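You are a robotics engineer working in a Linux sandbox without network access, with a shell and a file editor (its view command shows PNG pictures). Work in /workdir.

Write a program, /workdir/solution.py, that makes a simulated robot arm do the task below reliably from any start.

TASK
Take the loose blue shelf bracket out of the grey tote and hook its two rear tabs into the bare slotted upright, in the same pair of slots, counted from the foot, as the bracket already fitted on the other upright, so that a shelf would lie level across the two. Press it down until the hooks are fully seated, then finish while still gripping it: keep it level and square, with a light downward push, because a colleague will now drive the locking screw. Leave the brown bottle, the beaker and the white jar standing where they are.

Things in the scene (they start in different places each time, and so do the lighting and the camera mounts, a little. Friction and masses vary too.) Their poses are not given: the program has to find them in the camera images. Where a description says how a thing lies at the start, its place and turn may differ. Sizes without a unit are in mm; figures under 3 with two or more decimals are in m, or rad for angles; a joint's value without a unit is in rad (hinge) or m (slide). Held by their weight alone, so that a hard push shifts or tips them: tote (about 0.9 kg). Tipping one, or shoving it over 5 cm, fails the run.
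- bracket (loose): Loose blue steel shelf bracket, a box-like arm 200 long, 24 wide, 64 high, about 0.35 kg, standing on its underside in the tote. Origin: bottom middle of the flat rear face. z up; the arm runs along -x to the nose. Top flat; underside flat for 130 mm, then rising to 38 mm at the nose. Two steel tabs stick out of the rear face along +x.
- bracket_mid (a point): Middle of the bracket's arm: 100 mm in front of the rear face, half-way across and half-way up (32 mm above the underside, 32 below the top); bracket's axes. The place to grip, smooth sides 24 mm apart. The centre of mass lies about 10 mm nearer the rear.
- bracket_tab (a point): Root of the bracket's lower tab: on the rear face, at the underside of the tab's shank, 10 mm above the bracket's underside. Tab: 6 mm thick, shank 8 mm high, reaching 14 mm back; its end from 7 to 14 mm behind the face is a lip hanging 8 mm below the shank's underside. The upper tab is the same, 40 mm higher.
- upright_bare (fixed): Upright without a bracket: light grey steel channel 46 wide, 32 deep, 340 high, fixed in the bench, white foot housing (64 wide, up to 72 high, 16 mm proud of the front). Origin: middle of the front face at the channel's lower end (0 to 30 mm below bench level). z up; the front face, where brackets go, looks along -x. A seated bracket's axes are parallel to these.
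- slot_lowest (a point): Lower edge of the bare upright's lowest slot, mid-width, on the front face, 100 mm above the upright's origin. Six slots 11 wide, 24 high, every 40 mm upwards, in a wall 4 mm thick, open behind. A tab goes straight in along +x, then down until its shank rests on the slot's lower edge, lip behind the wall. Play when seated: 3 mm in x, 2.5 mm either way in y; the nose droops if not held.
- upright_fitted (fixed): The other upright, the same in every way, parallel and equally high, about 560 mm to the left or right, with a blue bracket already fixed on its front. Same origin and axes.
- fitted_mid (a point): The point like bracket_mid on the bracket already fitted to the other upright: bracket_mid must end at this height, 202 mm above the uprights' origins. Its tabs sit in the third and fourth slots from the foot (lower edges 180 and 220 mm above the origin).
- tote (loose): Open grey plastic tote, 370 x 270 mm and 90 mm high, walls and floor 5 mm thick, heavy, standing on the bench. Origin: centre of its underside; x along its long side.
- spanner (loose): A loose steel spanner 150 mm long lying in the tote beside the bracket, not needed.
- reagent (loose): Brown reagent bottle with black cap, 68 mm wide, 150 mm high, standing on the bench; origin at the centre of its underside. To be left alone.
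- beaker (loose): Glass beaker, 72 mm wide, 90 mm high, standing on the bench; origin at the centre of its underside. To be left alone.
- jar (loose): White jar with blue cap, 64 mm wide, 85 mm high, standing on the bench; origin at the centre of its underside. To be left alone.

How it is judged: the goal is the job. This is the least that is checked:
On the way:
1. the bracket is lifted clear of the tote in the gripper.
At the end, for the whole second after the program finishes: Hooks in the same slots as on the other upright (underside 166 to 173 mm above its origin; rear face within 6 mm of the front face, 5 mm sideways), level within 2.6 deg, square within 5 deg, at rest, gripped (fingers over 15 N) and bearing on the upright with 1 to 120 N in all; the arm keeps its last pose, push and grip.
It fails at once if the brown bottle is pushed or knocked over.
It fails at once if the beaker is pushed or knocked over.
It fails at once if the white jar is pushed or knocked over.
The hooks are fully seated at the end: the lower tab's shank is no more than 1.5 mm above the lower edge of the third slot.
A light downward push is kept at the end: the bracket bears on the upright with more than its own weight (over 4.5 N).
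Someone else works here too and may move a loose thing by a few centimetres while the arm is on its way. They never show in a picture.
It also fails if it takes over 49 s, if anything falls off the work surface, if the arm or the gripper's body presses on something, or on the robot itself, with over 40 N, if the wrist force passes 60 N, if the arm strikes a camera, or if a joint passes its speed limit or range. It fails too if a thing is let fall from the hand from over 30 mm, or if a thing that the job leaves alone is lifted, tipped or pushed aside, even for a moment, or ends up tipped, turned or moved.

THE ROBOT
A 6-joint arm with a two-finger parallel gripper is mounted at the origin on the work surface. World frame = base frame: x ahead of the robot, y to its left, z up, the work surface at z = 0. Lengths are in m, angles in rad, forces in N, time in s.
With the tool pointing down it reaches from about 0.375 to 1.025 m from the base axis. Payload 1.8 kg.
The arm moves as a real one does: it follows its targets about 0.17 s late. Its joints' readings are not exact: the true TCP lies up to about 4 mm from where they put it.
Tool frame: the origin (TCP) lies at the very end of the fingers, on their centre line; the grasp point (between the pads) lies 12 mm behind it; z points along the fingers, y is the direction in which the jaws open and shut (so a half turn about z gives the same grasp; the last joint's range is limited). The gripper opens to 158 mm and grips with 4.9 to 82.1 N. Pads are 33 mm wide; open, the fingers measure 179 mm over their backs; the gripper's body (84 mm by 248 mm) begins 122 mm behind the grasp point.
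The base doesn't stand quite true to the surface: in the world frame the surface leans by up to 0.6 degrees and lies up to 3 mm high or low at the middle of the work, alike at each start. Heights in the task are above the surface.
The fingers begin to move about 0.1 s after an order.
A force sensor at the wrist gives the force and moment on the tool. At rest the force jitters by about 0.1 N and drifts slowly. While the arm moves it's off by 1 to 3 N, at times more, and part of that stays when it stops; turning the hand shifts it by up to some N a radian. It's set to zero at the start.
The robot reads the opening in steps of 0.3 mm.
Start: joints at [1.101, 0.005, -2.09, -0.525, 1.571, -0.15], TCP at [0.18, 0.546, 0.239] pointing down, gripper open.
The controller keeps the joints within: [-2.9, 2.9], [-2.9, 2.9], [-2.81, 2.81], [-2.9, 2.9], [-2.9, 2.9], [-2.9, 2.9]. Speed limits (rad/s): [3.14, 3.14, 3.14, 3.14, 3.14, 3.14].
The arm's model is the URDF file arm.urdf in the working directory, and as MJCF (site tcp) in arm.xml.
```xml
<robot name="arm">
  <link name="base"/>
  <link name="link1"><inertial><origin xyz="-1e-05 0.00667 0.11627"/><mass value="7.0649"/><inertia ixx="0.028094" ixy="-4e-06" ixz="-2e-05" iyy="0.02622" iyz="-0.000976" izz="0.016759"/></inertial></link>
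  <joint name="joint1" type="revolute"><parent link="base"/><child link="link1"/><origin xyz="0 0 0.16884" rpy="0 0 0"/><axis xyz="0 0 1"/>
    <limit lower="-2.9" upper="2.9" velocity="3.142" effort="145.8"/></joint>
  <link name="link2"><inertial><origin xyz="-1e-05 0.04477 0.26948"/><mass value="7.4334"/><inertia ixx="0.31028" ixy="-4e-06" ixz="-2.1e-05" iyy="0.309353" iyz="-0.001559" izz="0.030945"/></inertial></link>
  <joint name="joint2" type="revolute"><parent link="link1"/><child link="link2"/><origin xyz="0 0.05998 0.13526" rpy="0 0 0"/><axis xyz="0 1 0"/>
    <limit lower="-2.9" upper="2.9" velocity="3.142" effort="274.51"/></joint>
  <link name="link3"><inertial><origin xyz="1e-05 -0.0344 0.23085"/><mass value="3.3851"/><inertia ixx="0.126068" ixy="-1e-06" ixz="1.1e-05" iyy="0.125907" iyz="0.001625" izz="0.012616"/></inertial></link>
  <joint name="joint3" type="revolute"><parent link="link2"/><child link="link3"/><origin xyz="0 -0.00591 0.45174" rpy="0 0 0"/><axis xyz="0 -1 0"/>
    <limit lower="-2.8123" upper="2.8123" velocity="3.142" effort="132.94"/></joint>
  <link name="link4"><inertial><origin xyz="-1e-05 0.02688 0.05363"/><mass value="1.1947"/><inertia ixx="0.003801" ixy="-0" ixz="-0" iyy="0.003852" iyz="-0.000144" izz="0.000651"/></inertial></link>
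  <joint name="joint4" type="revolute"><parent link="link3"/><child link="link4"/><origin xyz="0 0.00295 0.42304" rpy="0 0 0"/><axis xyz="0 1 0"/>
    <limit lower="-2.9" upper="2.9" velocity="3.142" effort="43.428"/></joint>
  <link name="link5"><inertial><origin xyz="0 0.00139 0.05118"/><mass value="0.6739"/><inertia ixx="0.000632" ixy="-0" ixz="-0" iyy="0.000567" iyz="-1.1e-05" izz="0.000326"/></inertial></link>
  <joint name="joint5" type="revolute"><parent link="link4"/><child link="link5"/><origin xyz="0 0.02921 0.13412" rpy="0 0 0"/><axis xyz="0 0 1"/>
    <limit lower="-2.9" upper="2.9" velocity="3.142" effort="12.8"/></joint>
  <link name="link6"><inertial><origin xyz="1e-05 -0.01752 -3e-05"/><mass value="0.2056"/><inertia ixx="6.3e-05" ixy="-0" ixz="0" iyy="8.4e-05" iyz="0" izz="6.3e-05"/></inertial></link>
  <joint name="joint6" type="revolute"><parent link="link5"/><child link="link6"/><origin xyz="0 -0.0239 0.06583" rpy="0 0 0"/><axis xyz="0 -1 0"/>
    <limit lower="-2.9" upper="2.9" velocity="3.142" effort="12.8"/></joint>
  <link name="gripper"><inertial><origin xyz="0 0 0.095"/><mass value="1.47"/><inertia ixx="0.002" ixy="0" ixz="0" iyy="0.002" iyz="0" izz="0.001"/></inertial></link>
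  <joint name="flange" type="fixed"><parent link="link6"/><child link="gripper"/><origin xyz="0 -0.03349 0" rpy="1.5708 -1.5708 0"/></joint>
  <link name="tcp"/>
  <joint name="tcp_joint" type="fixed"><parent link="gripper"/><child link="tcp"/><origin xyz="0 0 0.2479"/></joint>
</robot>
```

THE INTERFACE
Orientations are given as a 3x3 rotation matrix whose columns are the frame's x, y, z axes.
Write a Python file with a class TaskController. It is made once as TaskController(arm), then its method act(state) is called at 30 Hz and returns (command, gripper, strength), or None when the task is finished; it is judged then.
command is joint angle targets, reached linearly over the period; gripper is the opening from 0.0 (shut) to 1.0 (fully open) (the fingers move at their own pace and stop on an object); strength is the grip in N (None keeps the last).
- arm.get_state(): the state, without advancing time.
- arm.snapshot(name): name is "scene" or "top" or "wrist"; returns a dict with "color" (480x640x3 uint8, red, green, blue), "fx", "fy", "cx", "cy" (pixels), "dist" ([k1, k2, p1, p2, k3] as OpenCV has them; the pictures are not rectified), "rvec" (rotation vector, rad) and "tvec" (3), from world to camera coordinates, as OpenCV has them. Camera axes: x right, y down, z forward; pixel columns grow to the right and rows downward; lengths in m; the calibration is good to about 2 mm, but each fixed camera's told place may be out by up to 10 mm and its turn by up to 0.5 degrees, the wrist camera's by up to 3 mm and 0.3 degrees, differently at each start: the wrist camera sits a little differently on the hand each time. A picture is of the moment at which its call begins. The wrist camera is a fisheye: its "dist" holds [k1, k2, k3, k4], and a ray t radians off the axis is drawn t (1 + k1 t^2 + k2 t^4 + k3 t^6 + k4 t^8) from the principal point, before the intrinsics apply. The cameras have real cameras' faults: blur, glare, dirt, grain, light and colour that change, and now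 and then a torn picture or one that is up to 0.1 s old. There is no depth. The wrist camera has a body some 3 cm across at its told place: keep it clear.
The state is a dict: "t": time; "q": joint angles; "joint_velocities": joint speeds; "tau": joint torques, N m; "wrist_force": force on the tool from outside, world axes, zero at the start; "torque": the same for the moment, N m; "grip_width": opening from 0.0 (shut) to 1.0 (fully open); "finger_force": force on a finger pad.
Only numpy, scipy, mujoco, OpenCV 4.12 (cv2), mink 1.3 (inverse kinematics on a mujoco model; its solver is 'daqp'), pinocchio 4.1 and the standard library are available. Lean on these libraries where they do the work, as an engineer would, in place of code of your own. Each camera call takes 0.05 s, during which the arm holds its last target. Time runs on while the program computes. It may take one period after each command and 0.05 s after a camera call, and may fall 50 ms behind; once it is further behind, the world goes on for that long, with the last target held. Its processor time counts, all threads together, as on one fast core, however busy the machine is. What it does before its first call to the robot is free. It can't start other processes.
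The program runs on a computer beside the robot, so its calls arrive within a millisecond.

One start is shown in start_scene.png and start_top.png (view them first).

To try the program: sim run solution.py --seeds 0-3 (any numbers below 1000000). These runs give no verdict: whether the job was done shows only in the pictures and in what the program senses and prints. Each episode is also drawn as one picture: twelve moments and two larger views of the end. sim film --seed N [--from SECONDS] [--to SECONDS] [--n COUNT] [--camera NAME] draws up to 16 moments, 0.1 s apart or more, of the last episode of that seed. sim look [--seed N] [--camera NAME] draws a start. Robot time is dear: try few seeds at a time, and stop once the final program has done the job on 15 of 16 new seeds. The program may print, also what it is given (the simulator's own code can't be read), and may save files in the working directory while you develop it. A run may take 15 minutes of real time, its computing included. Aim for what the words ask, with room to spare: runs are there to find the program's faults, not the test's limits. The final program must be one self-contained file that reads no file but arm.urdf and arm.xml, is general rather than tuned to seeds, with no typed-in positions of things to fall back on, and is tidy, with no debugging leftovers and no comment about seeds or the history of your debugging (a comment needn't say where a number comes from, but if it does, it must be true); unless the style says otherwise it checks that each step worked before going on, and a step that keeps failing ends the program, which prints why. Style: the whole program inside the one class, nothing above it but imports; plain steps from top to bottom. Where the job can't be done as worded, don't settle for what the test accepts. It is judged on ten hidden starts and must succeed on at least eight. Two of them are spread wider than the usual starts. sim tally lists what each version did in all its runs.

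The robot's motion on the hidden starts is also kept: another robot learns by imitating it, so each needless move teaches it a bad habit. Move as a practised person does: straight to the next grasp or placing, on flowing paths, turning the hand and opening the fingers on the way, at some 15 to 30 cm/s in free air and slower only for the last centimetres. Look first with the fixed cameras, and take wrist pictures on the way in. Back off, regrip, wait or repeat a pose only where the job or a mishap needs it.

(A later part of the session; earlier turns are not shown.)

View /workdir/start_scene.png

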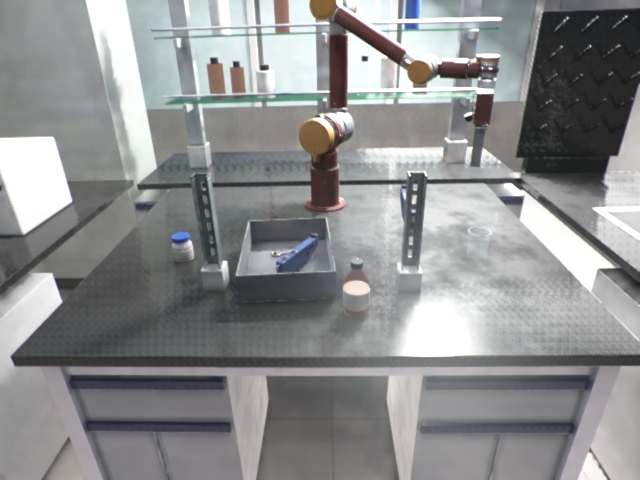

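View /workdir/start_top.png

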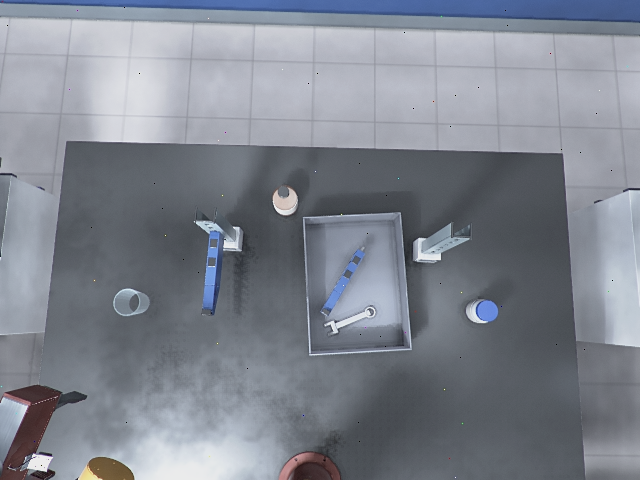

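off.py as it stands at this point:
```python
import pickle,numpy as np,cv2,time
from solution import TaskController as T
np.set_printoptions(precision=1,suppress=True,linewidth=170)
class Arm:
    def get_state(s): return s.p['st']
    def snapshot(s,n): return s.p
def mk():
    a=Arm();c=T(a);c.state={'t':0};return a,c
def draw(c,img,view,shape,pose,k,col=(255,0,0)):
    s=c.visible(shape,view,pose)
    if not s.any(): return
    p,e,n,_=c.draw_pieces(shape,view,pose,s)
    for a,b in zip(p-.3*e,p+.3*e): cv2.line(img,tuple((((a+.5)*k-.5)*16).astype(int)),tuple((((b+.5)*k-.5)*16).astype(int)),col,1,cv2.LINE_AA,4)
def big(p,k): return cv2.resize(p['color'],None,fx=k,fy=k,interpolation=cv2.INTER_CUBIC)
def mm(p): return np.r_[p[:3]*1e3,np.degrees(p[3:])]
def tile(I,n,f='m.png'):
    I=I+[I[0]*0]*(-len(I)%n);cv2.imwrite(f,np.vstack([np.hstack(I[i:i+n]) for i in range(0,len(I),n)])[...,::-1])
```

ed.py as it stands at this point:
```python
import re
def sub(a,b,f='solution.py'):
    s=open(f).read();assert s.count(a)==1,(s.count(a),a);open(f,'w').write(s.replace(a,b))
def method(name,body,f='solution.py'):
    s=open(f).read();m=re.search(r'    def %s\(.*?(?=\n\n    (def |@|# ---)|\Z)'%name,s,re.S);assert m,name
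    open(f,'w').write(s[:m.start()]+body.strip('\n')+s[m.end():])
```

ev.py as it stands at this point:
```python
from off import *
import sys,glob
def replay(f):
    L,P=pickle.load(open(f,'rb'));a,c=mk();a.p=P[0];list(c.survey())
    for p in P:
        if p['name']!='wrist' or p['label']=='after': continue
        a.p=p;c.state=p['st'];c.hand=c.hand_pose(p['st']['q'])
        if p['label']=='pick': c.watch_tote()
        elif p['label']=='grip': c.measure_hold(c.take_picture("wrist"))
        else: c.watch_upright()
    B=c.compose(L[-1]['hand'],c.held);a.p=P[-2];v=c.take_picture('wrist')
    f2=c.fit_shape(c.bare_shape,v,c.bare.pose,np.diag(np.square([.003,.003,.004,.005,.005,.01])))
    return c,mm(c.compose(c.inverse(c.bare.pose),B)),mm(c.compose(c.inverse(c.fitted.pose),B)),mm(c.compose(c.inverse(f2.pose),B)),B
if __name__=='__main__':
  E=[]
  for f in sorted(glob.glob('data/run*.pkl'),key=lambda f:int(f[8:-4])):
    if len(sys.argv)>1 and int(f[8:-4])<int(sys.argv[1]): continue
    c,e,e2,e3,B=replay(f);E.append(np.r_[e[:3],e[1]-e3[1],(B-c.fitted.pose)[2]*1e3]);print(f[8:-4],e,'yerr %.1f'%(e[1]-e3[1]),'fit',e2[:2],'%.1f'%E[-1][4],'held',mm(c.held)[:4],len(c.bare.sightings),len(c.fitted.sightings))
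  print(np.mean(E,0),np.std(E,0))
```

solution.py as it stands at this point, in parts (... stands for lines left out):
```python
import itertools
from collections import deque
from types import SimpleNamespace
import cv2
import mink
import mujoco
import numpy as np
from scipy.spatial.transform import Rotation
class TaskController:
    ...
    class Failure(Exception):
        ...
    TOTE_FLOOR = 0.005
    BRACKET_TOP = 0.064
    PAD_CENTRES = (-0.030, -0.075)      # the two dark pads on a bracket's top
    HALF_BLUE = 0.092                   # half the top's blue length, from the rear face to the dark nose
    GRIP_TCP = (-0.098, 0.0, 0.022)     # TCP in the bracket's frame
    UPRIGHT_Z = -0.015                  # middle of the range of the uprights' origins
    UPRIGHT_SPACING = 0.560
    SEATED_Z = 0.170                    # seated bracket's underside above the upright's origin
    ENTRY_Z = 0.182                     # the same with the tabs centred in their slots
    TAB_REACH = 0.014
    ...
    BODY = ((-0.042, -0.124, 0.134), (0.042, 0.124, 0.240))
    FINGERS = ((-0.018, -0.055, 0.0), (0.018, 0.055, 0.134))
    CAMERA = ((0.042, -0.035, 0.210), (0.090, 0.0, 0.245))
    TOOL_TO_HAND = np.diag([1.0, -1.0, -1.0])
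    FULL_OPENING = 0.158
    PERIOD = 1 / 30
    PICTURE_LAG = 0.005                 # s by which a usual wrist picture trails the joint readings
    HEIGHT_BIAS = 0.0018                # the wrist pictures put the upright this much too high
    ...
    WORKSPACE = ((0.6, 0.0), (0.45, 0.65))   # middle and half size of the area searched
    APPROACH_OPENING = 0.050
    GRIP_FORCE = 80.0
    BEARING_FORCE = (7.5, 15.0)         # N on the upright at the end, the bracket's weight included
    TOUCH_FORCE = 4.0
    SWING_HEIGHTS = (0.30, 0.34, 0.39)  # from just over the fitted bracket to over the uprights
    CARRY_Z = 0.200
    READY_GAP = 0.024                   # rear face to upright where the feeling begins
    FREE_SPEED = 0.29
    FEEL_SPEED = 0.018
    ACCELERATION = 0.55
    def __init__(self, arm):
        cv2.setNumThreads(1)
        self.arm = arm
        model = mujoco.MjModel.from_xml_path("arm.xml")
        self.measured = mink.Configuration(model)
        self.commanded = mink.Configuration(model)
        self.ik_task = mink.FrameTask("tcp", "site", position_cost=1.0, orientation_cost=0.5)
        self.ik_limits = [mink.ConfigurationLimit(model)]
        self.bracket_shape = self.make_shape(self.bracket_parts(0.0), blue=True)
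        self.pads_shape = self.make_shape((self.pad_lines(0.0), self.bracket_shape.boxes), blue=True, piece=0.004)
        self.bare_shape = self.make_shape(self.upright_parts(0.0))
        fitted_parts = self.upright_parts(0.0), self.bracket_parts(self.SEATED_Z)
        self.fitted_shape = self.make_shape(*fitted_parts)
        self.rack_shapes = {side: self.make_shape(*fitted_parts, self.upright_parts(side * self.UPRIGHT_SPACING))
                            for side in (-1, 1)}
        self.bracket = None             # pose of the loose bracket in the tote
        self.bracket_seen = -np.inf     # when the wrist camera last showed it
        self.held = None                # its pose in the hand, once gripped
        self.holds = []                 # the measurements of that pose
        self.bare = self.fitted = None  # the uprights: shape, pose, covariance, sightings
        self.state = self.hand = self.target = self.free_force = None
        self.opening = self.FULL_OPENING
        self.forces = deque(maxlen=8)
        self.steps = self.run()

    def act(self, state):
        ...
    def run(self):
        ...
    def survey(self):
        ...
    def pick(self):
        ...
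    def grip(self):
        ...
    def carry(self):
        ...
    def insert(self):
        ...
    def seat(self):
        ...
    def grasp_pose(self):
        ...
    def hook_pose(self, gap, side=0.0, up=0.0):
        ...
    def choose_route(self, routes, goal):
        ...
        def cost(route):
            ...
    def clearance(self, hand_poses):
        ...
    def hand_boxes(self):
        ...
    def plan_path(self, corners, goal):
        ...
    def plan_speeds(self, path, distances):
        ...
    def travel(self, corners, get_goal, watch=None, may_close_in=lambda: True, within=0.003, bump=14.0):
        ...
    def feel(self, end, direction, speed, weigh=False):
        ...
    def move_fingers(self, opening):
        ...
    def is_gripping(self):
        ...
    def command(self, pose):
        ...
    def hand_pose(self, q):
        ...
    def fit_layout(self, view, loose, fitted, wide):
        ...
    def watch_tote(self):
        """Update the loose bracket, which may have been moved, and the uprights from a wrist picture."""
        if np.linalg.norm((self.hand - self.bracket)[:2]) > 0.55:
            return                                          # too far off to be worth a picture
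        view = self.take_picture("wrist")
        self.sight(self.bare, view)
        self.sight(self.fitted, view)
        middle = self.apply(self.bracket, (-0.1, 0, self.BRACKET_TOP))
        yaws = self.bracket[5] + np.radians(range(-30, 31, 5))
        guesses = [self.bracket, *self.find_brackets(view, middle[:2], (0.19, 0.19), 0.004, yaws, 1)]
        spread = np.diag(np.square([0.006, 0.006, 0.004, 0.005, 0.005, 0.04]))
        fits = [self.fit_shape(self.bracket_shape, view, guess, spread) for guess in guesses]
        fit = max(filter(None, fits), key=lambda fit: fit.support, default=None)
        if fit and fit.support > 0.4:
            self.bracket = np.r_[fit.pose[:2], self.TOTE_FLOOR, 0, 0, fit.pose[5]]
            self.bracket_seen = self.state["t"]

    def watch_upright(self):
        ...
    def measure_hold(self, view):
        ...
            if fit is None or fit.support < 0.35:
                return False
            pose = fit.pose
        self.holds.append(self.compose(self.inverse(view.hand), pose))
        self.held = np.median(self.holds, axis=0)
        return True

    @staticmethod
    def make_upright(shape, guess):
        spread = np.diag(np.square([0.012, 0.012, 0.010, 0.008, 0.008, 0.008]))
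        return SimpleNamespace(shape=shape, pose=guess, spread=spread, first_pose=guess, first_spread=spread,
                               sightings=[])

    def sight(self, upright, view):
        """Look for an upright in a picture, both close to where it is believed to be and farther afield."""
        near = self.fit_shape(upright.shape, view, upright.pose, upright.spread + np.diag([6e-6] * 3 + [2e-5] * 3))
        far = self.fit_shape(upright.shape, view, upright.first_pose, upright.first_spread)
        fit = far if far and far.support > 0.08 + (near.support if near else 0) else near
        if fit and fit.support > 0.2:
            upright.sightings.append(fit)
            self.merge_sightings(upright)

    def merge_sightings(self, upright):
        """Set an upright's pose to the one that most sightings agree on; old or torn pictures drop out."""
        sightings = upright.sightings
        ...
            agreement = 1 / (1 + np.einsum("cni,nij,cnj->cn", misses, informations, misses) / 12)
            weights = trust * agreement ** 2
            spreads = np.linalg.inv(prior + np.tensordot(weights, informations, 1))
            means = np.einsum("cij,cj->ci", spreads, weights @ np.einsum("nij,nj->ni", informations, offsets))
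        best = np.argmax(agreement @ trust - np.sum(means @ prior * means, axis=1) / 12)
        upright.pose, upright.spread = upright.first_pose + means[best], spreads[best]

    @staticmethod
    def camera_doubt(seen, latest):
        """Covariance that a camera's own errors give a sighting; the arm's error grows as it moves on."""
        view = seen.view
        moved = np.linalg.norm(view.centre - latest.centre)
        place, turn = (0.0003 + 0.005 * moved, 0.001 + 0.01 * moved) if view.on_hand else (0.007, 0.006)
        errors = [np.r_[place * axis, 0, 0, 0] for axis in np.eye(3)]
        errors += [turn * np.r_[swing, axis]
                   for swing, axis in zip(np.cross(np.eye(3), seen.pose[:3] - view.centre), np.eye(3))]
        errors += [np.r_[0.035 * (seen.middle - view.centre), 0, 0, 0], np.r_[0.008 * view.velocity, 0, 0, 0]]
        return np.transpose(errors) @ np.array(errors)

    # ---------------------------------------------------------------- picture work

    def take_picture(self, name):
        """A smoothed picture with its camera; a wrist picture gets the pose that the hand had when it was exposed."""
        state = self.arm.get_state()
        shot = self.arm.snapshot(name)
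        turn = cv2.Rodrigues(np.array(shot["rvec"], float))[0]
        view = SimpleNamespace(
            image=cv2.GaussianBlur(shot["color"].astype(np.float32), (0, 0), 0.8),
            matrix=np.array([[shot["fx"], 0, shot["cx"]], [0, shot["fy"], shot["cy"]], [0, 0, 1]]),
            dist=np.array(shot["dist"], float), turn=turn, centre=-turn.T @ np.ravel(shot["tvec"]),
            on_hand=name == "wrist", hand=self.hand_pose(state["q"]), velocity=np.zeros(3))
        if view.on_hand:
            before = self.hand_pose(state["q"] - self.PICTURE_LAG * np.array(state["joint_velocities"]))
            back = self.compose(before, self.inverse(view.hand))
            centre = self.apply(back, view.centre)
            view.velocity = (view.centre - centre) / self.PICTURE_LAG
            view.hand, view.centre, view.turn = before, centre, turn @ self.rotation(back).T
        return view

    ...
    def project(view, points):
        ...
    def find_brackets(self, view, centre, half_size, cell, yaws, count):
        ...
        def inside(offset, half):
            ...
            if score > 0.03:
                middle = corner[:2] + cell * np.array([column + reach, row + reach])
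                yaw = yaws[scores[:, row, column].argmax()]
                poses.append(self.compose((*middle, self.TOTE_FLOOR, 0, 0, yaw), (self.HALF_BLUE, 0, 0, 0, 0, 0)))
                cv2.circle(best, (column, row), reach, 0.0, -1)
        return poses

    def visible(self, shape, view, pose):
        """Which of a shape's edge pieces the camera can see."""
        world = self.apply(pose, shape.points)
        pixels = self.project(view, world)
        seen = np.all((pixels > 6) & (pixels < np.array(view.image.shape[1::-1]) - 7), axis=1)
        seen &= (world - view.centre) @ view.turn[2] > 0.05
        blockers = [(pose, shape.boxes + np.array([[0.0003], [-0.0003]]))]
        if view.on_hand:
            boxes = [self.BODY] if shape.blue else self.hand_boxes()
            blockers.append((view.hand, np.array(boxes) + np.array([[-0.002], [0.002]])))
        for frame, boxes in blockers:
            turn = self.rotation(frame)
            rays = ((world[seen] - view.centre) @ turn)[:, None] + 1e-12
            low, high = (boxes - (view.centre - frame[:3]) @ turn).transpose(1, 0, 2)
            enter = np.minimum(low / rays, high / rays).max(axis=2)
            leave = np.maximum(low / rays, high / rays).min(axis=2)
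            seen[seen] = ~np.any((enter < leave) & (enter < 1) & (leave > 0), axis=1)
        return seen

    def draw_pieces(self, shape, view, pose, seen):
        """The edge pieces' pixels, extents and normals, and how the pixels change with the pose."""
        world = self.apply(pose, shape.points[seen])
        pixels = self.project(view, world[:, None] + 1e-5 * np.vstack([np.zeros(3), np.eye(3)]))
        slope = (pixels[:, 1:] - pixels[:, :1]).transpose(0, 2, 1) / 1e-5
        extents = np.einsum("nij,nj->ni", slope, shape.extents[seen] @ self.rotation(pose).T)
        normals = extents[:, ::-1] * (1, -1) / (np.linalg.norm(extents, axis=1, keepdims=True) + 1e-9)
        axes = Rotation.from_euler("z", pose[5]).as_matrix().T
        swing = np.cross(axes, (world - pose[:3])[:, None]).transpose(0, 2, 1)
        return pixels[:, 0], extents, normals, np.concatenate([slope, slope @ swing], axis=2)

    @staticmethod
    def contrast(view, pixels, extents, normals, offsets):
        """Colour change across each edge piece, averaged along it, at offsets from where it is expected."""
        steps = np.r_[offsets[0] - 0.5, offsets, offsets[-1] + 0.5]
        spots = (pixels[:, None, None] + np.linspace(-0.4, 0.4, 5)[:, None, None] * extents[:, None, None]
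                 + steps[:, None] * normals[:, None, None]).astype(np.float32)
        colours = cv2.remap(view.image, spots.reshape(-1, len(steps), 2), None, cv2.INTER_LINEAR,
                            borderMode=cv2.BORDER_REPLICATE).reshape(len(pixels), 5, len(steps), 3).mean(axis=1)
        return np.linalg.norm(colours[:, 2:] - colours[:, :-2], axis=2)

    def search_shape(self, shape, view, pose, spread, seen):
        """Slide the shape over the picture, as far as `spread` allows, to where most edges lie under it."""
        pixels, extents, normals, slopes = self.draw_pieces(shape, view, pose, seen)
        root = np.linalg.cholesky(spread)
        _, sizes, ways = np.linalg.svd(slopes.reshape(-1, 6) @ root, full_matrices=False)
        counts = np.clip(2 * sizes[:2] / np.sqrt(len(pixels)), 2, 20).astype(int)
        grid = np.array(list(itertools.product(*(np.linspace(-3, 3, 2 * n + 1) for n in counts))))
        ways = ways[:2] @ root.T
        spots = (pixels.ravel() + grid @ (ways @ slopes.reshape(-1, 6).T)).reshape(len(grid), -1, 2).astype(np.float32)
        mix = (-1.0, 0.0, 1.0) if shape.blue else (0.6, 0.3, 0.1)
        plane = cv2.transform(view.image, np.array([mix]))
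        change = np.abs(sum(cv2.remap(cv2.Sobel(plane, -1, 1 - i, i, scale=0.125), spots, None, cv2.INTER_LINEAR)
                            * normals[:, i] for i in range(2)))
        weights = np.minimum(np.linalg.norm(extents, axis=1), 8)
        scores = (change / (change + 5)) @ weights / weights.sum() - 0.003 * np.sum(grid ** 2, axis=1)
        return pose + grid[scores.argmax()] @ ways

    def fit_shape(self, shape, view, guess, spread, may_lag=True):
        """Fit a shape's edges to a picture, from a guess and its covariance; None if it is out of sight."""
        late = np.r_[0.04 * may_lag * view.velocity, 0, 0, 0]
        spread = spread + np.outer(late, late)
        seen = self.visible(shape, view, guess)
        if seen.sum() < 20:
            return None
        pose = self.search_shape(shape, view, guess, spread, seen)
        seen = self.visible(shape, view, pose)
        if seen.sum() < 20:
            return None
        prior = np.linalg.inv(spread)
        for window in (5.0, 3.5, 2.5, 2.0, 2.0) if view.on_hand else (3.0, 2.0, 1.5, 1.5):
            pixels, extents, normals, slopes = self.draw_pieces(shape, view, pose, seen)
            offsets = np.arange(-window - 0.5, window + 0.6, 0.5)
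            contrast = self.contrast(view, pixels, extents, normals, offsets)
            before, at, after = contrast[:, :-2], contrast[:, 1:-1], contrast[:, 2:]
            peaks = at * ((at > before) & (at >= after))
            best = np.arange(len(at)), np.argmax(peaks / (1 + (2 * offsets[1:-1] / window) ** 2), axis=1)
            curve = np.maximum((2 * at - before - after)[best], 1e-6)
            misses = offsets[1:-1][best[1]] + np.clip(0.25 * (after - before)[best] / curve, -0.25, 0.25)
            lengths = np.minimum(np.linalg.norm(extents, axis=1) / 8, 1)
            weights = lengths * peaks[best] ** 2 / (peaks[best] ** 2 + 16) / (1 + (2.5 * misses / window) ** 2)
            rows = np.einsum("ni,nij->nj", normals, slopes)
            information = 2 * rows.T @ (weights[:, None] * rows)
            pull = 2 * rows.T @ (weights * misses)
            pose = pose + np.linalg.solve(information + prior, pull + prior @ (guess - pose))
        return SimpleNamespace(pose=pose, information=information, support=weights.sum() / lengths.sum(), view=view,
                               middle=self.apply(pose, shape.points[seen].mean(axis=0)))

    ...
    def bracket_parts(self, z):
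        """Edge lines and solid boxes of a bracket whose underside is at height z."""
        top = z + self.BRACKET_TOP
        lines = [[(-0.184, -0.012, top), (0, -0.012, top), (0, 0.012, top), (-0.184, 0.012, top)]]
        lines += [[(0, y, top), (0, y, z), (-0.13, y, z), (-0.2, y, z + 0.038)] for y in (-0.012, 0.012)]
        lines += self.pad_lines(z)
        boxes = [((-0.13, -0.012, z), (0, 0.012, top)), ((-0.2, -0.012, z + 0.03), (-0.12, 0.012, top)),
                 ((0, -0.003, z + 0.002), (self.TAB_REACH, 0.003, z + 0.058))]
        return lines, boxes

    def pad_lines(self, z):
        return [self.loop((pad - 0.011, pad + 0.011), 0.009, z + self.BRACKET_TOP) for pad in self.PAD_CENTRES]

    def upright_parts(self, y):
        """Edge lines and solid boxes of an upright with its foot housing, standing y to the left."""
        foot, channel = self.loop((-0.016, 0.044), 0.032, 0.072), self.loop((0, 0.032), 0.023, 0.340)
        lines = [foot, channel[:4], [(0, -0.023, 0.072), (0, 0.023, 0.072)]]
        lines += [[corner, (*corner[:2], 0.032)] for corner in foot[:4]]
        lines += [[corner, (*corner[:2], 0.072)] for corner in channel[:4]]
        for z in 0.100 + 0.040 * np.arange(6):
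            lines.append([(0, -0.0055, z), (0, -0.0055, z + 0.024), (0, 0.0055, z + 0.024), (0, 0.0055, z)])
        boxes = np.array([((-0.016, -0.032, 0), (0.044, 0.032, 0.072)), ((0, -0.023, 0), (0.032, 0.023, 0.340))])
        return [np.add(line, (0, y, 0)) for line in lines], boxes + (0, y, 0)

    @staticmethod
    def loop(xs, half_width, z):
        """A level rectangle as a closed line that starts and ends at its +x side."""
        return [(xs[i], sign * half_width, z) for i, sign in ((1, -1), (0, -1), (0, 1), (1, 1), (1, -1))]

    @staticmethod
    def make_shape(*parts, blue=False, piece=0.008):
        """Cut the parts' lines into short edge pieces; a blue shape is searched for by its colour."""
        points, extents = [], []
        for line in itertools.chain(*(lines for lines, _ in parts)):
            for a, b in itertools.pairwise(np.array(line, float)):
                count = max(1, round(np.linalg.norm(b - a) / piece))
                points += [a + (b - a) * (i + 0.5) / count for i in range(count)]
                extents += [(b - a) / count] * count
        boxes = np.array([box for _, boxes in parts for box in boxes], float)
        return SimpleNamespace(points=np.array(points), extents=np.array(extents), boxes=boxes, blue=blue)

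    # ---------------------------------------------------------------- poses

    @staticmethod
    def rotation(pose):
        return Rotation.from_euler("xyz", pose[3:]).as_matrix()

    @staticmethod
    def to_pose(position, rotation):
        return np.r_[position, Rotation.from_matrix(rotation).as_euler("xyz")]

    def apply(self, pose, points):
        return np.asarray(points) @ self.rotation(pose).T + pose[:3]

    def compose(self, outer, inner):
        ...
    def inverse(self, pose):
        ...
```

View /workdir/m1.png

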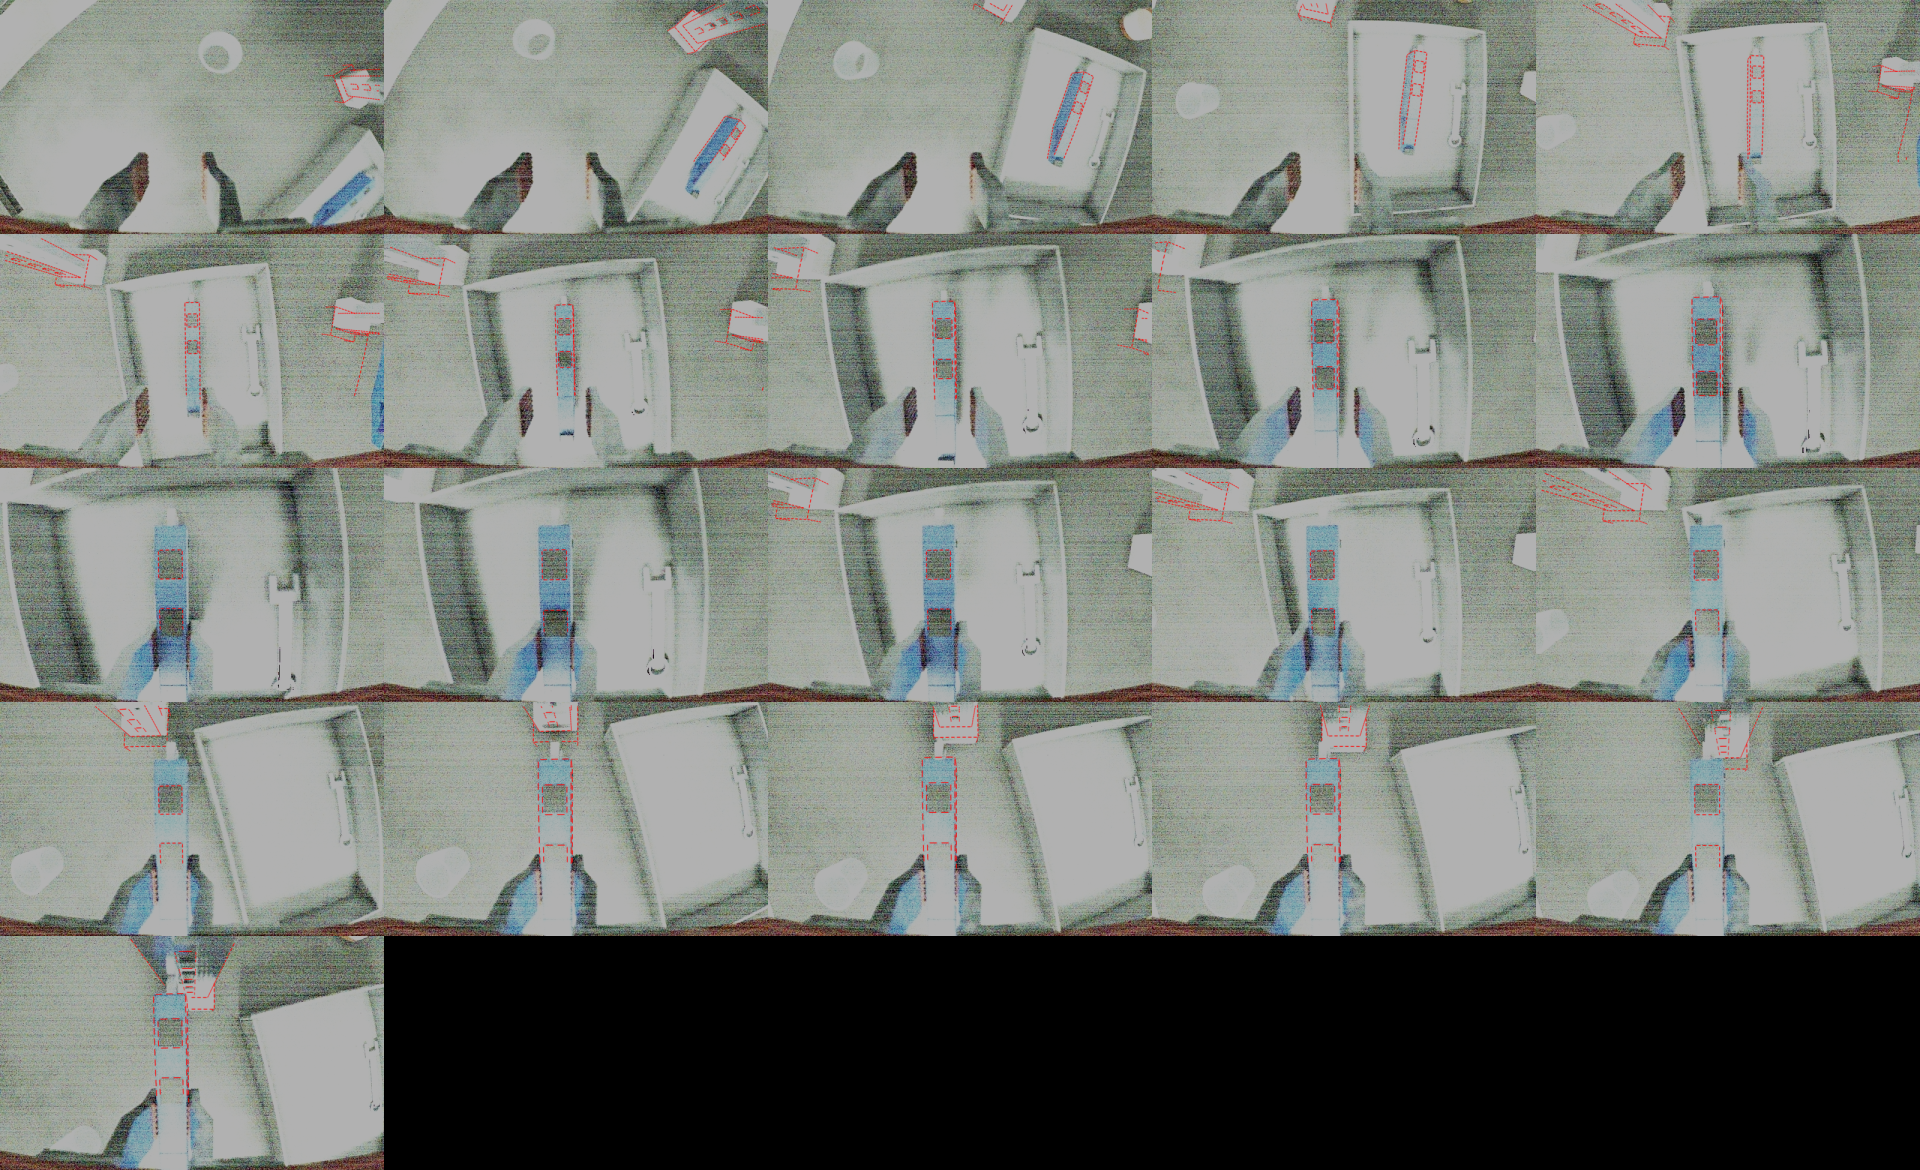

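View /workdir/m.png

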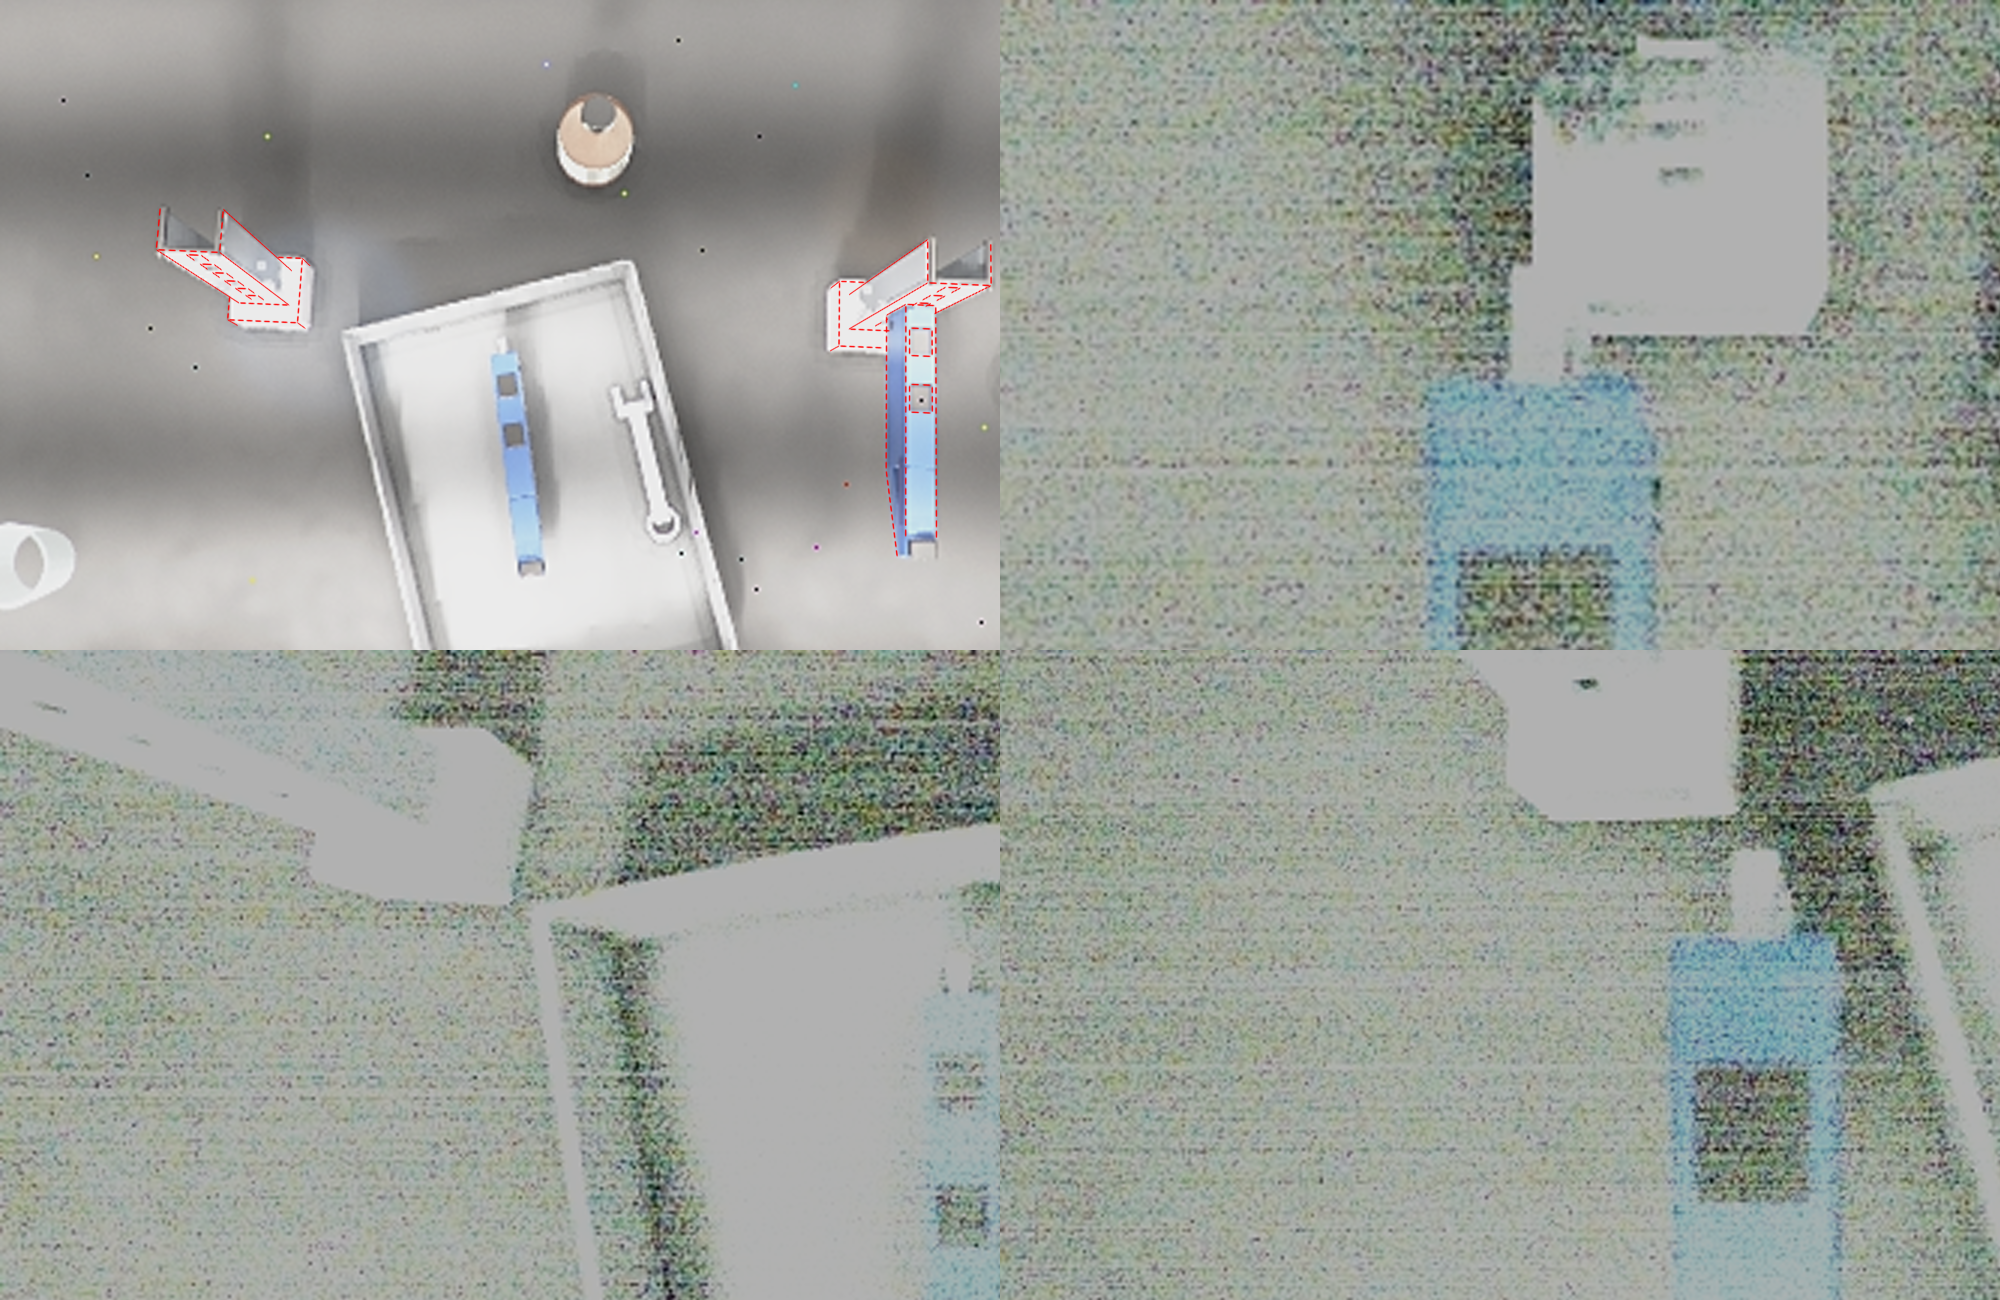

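```bash
cd /workdir; cp solution.py v1.py; cat > bench.py <<'E'
from off import *
import glob,sys,json
from multiprocessing import Pool
F=sorted(glob.glob('data/run*.pkl'),key=lambda f:int(f[8:-4]))
def deg(im,rng,mode):
    top=178.;f=im.astype(np.float32);f*=max(1,(150 if mode<3 else 90)/np.percentile(f[:380],45))
    if mode>=2: f+=cv2.GaussianBlur(rng.normal(0,26,f.shape).astype(np.float32),(0,0),.6)+rng.normal(0,14,f.shape[:2])[...,None]+rng.normal(0,7,(480,1,1))
    return np.clip(f,0,top).astype(np.uint8)
def one(a_):
    f,mode=a_;rng=np.random.default_rng(1);L,P=pickle.load(open(f,'rb'));a,c=mk();a.p=P[0];list(c.survey());tt=[]
    for p in P:
        if p['name']!='wrist' or p['label']=='after': continue
        a.p=dict(p,color=deg(p['color'],rng,mode)) if mode and '506' not in f else p;c.state=p['st'];c.hand=c.hand_pose(p['st']['q']);t=time.process_time()
        if p['label']=='pick': c.watch_tote()
        elif p['label']=='grip': c.measure_hold(c.take_picture('wrist'))
        else: c.watch_upright()
        tt.append(time.process_time()-t)
    if c.held is None: return [99]*5
    if '506' in f and len(sys.argv)>2: print(mm(c.bare.pose),[(round(s.support,2),mm(s.pose)[:3]) for s in c.bare.sightings])
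    B=c.compose(L[-1]['hand'],c.held);e=mm(c.compose(c.inverse(c.bare.pose),B));r=mm(c.compose(c.inverse(L[-1]['bare']),c.compose(L[-1]['hand'],L[-1]['held'])))
    return e[0],e[1]-r[1],e[2]-170+T.HEIGHT_BIAS*1e3,np.linalg.norm((c.bracket-L[-1]['br'])[:2])*1e3,max(tt)*1e3
np.set_printoptions(linewidth=200)
for mode in map(int,sys.argv[1]):
    with Pool(4) as p: R=np.array(p.map(one,[(f,mode) for f in F])).T
    k=np.array(['506' not in f for f in F])
    print('mode',mode,'mean',R[:,k].mean(1),'std',R[:,k].std(1),'max',abs(R[:,k]).max(1),'miss',((abs(R[1,k])>2)|(abs(R[2,k])>3.5)).sum(),'506:',R[:,~k].T);print(' z',R[2])
E
export OMP_NUM_THREADS=1; python3 bench.py 0123
python3 - <<'E'
from ed import *
sub('''        view = SimpleNamespace(
            image=cv2.GaussianBlur(shot["color"].astype(np.float32), (0, 0), 0.8),
''','''        image, grain = self.smooth(shot["color"], (0.8, 1.2, 1.7) if name == "wrist" else (0.8,))
        view = SimpleNamespace(
            image=image, grain=grain,
''')
sub('''    @staticmethod
    def project''','''    @staticmethod
    def smooth(colour, blurs):
        """Blur a picture no more than its grain needs; also returns the grain left, in grey levels per pixel."""
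        for blur in blurs:
            image = cv2.GaussianBlur(colour.astype(np.float32), (0, 0), blur)
            grain = float(np.percentile(np.abs(image[1::8, ::8] - image[::8, ::8]), 65))
            if grain < 1.8:
                break
        return image, grain

    @staticmethod
    def project''')
sub('''        world = self.apply(pose, shape.points)
        pixels = self.project''','''        world = self.place(shape, pose)
        pixels = self.project''')
sub('''    def visible(''','''    def place(self, shape, pose):
        """A shape's edge pieces in the world; the foot meets the bench however deep the upright is set."""
        world = self.apply(pose, shape.points)
        world[shape.on_bench, 2] = self.bench_z
        return world

    def visible(''')
sub('''        self.held = None ''','''        self.bench_z = 0.0              # height of the bench as the wrist camera has it
        self.held = None ''')
sub('''            self.bracket_seen = self.state["t"]
''','''            self.bracket_seen = self.state["t"]
            self.bench_z += 0.4 * (fit.pose[2] - self.TOTE_FLOOR - self.bench_z)
''')
method('draw_pieces','''
    def draw_pieces(self, shape, view, pose, seen):
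        """The edge pieces' pixels, extents and normals, and how the pixels change with the pose."""
        world, turn = self.place(shape, pose)[seen], self.rotation(pose)
        pixels = self.project(view, world[:, None] + 1e-5 * np.vstack([np.zeros(3), np.eye(3)]))
        slope = (pixels[:, 1:] - pixels[:, :1]).transpose(0, 2, 1) / 1e-5
        extents = np.einsum("nij,nj->ni", slope, shape.extents[seen] @ turn.T)
        normals = extents[:, ::-1] * (1, -1) / (np.linalg.norm(extents, axis=1, keepdims=True) + 1e-9)
        normals[np.einsum("ni,nij,nj->n", normals, slope, shape.to_white[seen] @ turn.T) < 0] *= -1
        axes = Rotation.from_euler("z", pose[5]).as_matrix().T
        swing = np.cross(axes, (world - pose[:3])[:, None]).transpose(0, 2, 1)
        return pixels[:, 0], extents, normals, np.concatenate([slope, slope @ swing], axis=2)
''')
sub('''        return np.linalg.norm(colours[:, 2:] - colours[:, :-2], axis=2)''','''        change = colours[:, 2:] - colours[:, :-2]
        size = np.where(white[:, None], change.sum(axis=2) / np.sqrt(3), np.linalg.norm(change, axis=2))
        return np.maximum(size - 2 * view.grain, 0)''')
sub('def contrast(view, pixels, extents, normals, offsets)','def contrast(view, pixels, extents, normals, white, offsets)')
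sub('self.contrast(view, pixels, extents, normals, offsets)','self.contrast(view, pixels, extents, normals, shape.white[seen], offsets)')
sub('''        change = np.abs(sum(cv2.remap(cv2.Sobel(plane, -1, 1 - i, i, scale=0.125), spots, None, cv2.INTER_LINEAR)
                            * normals[:, i] for i in range(2)))
''','''        change = sum(cv2.remap(cv2.Sobel(plane, -1, 1 - i, i, scale=0.125), spots, None, cv2.INTER_LINEAR)
                     * normals[:, i] for i in range(2))
        change = np.where(shape.white[seen], change, np.maximum(np.abs(change) - 1.2 * view.grain, 0))
''')
sub('(change / (change + 5))','(change / (np.abs(change) + 4))')
sub('''            information = 2 * rows.T @ (weights[:, None] * rows)
            pull = 2 * rows.T @ (weights * misses)
''','''            bench = rows[:, 2] * shape.on_bench[seen]       # the bench's height is in doubt by 4 mm
            rows[:, 2] -= bench
            weighted = 2 * weights * rows.T
            weighted -= np.outer(weighted @ bench, 2 * weights * bench) / (2 * weights @ bench ** 2 + 0.004 ** -2)
            information, pull = weighted @ rows, weighted @ misses
''')
sub('''        return lines, boxes
''','''        return [(line, None) for line in lines] + self.pad_lines(z), boxes
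''')
sub('        lines += self.pad_lines(z)\n','')
method('pad_lines','''
    def pad_lines(self, z):
        top = z + self.BRACKET_TOP
        return [(self.loop((pad - 0.011, pad + 0.011), 0.009, top), None) for pad in self.PAD_CENTRES]
''')
method('upright_parts','''
    def upright_parts(self, y):
        """Edge lines and solid boxes of an upright with its white foot housing, standing y to the left."""
        foot_top, foot_base = (self.loop((-0.016, 0.044), 0.032, z) for z in (0.072, 0.0))
        foot = [foot_top, foot_base] + [[corner, (*corner[:2], 0.032)] for corner in foot_top[:4]]
        rim = self.loop((0, 0.032), 0.023, 0.340)[:4]
        channel = [rim, [(0, -0.023, 0.072), (0, 0.023, 0.072)]] + [[corner, (*corner[:2], 0.072)] for corner in rim]
        for z in 0.100 + 0.040 * np.arange(6):
            channel.append([(0, -0.0055, z), (0, -0.0055, z + 0.024), (0, 0.0055, z + 0.024), (0, 0.0055, z)])
        lines = [(np.add(line, (0, y, 0)), (0.014, y, 0.072)) for line in foot]
        lines += [(np.add(line, (0, y, 0)), None) for line in channel]
        boxes = np.array([((-0.016, -0.032, -0.03), (0.044, 0.032, 0.072)), ((0, -0.023, 0), (0.032, 0.023, 0.340))])
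        return lines, boxes + (0, y, 0)
''')
method('make_shape','''
    def make_shape(*parts, blue=False, piece=0.008):
        """Cut the parts' lines into short edge pieces; a blue shape is searched for by its colour.

        Each line comes with a point on its white side, or None where either side may be the brighter.
        """
        points, extents, to_white = [], [], []
        for line, white_point in itertools.chain(*(lines for lines, _ in parts)):
            for a, b in itertools.pairwise(np.array(line, float)):
                count = max(1, round(np.linalg.norm(b - a) / piece))
                for i in range(count):
                    points.append(a + (b - a) * (i + 0.5) / count)
                    extents.append((b - a) / count)
                    to_white.append(np.zeros(3) if white_point is None else white_point - points[-1])
        points, white = np.array(points), np.any(to_white, axis=1)
        return SimpleNamespace(points=points, extents=np.array(extents), to_white=np.array(to_white), white=white,
                               on_bench=white & (points[:, 2] == 0), blue=blue,
                               boxes=np.array([box for _, boxes in parts for box in boxes], float))
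''')
E
echo NEW; python3 bench.py 0123
```

```text
mode 0 mean [ 0.3 -0.1  0.5  0.  49.7] std [0.5 0.4 1.3 0.1 9. ] max [ 1.   1.6  3.7  0.2 66.8] miss 1 506: [[  6.7   0.  -11.9   0.   47.7]]
 z [ -1.6   0.2  -0.4   1.2  -1.3   1.8   0.4   0.4   0.6  -0.9  -1.9   1.3   2.2   1.9  -0.3   1.3   1.1   0.6  -0.5   1.2   0.7   3.7 -11.9]
mode 1 mean [ 0.7 -0.3 -2.8  0.3 43.8] std [1.3 1.9 3.4 0.3 6.7] max [ 4.1  8.2  8.1  1.2 54.6] miss 10 506: [[  6.7   0.  -11.9   0.   44.2]]
 z [ -2.3   2.3  -1.9  -7.5  -6.5   3.4  -0.7  -3.3  -2.1  -4.   -3.8  -7.7  -6.3   1.6  -2.3  -1.7  -8.1  -6.3  -2.8  -2.4  -3.2   4.1 -11.9]
mode 2 mean [ 1.2 -1.5 -1.7 17.3 40.6] std [ 4.1  7.1  6.  64.9  6.3] max [ 18.7  32.9  18.7 308.2  49.9] miss 12 506: [[  6.7   0.  -11.9   0.   42.2]]
 z [ -0.2   0.6  -7.2 -10.  -12.1  -0.2  -0.2  -2.7  -0.4  -4.2  -3.8  -2.6  -5.5  18.7  -2.6   0.6  -5.4  -6.3   2.3  -1.3  -1.6   6.7 -11.9]
mode 3 mean [ 0.2 -0.1 -0.1  0.7 42.4] std [0.7 0.5 3.  1.  5.7] max [ 1.9  2.2  8.5  5.1 52.7] miss 5 506: [[  6.7   0.  -11.9   0.   42.4]]
 z [ -0.5  -1.4   1.5  -0.4  -0.9   1.9   0.2   1.    1.6  -1.   -4.3   2.1  -6.3   2.4  -0.8   0.8   2.1   0.5  -8.5   0.5   2.3   5.4 -11.9]
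NEW
mode 0 mean [ 0.1 -0.1  1.   0.  48.3] std [0.5 0.4 1.4 0.1 6.9] max [ 1.1  1.8  4.2  0.2 61.7] miss 1 506: [[-15.6  14.1  -7.1   0.1  49.1]]
 z [-2.7  1.3 -0.6  1.4 -0.8  1.7  1.2  0.2  1.3 -0.3  0.2  2.3  3.1  2.6  0.4  0.8  1.5  2.  -0.   1.8  1.2  4.2 -7.1]
mode 1 mean [ 0.5 -0.1 -1.9  0.3 46.2] std [0.7 1.  2.1 0.3 7.3] max [ 1.4  3.2  5.7  1.2 60.9] miss 7 506: [[-15.6  14.1  -7.1   0.1  53.7]]
 z [-2.2  0.8 -1.5 -0.8 -5.7  3.6 -1.3 -3.7 -1.4 -4.3 -3.6 -1.3 -2.5  2.  -1.2 -2.1 -4.7 -1.7 -2.4 -2.3 -3.4 -2.8 -7.1]
mode 2 mean [ 0.4  0.2 -1.9  1.4 50.8] std [0.7 0.7 2.  4.2 6.7] max [ 1.5  2.7  5.7 20.7 61.7] miss 5 506: [[-15.6  14.1  -7.1   0.1  49. ]]
 z [-3.7  3.5 -1.1  0.2 -5.7 -3.  -1.5 -3.  -1.3 -3.8 -2.7 -0.4 -2.1  0.8 -1.  -2.  -5.  -0.4 -2.7 -2.4 -2.1 -3.3 -7.1]
mode 3 mean [ 0.1 -0.1  0.5  0.3 53.3] std [0.7 0.4 1.5 0.2 6.9] max [ 1.5  1.8  3.5  0.7 63.5] miss 1 506: [[-15.6  14.1  -7.1   0.1  52.5]]
 z [-3.5  0.1  0.4  1.9 -1.3  0.8 -1.1 -0.9  1.8 -0.3 -0.5  2.2 -0.2  3.   0.3  0.7  1.5  2.2 -1.   0.9  1.2  2.7 -7.1]
```

```bash
cd /workdir; cp solution.py v2.py; export OMP_NUM_THREADS=1; python3 - <<'E'
from ed import *
sub('return np.maximum(size - 2 * view.grain, 0)','return np.maximum(size - 2 * view.grain, 0), np.sign(change.sum(axis=2))')
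sub('Colour change across each edge piece, averaged along it, at offsets from where it is expected.','Size and sign of the colour change across each edge piece, at offsets from where it is expected.')
sub('contrast = self.contrast(','contrast, signs = self.contrast(')
sub('''            bench = rows[:, 2] * shape.on_bench[seen]       # the bench's height is in doubt by 4 mm
            rows[:, 2] -= bench
            weighted = 2 * weights * rows.T
            weighted -= np.outer(weighted @ bench, 2 * weights * bench) / (2 * weights @ bench ** 2 + 0.004 ** -2)
''','''            # Two side unknowns are solved away: the bench's height, and how far bright areas spill over dark.
            bench = rows[:, 2] * shape.on_bench[seen]
            rows[:, 2] -= bench
            side = np.column_stack([0.004 * bench, signs[:, 1:-1][best]])
            weighted, weighted_side = 2 * weights * rows.T, 2 * weights * side.T
            weighted -= weighted @ side @ np.linalg.solve(weighted_side @ side + np.eye(2), weighted_side)
''')
E
python3 bench.py 0123; cp solution.py v3.py; for v in 0.012 0.02; do sed -i "s/0.035 \* (seen.middle/$v * (seen.middle/" solution.py; echo $v; python3 bench.py 012 | grep mode; cp v3.py solution.py; done
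```

```text
mode 0 mean [ 0.1 -0.1  1.5  0.1 63.1] std [0.5 0.5 1.4 0.1 9.4] max [ 0.9  2.   4.1  0.3 77.7] miss 2 506: [[-15.2  14.   -5.2   0.3  66.2]]
 z [-1.6  2.5 -0.   2.1 -0.1  2.8  1.7  0.5  2.  -0.6  0.5  2.6  3.   3.4 -0.   0.5  1.   2.3  1.7  2.7  0.9  4.1 -5.2]
mode 1 mean [ 0.5 -0.1  0.   0.3 56.1] std [0.7 0.7 1.9 0.3 8.1] max [ 1.6  2.7  4.4  1.2 71.6] miss 2 506: [[-15.2  14.   -5.2   0.3  64.3]]
 z [-2.1  2.8  0.9  2.5 -2.9  0.3 -0.1 -1.5 -0.3 -3.5 -2.2  2.  -0.   4.4 -0.  -0.9 -2.4  1.9  0.6  0.4 -0.8  1.2 -5.2]
mode 2 mean [ 4.8  4.5  4.1  6.3 60.3] std [20.6 20.6 20.8 20.5 11.9] max [99. 99. 99. 99. 99.] miss 2 506: [[-15.2  14.   -5.2   0.3  65.2]]
 z [-2.9 99.   1.5  0.9 -2.7 -0.9 -0.7 -1.4  0.6 -2.9 -0.8  2.  -0.7  2.9  0.1 -0.8 -2.4  1.2 -0.5  0.2 -0.3 -0.2 -5.2]
mode 3 mean [-0.  -0.2  1.2  0.3 58.7] std [0.6 0.5 1.6 0.2 7.9] max [ 1.4  2.3  3.4  0.6 71.6] miss 1 506: [[-15.2  14.   -5.2   0.3  64.8]]
 z [-3.   2.3  0.6  3.  -0.2  1.7 -0.   0.1  1.8  0.3  0.1  3.2 -0.3  3.4  1.   1.6  1.3  2.6 -0.9  2.   2.6  3.2 -5.2]
0.012
mode 0 mean [-0.1 -0.1  2.1  0.1 58.2] std [0.5 0.4 1.4 0.1 8. ] max [ 1.2  1.8  3.8  0.3 71.4] miss 3 506: [[-15.2  14.   -4.7   0.3  68.7]]
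mode 1 mean [ 0.4 -0.1  0.3  0.3 56.4] std [0.7 0.8 1.6 0.3 8.8] max [ 1.6  2.9  3.8  1.2 68.7] miss 2 506: [[-15.2  14.   -4.7   0.3  64.5]]
mode 2 mean [ 4.7  4.4  4.5  6.3 62.5] std [20.6 20.6 20.7 20.5 13.4] max [99. 99. 99. 99. 99.] miss 1 506: [[-15.2  14.   -4.7   0.3  61.9]]
0.02
mode 0 mean [ 0.  -0.1  1.7  0.1 56.6] std [0.5 0.4 1.3 0.1 7.9] max [ 1.   1.9  3.6  0.3 67.1] miss 1 506: [[-15.1  14.   -5.    0.3  65. ]]
mode 1 mean [ 0.4 -0.1  0.1  0.3 56.3] std [0.6 0.8 1.7 0.3 8.7] max [ 1.6  2.9  4.1  1.2 70.5] miss 2 506: [[-15.1  14.   -5.    0.3  64.5]]
mode 2 mean [ 4.7  4.4  4.3  6.3 61.8] std [20.6 20.6 20.7 20.5 11.7] max [99. 99. 99. 99. 99.] miss 2 506: [[-15.1  14.   -5.    0.3  65. ]]
```

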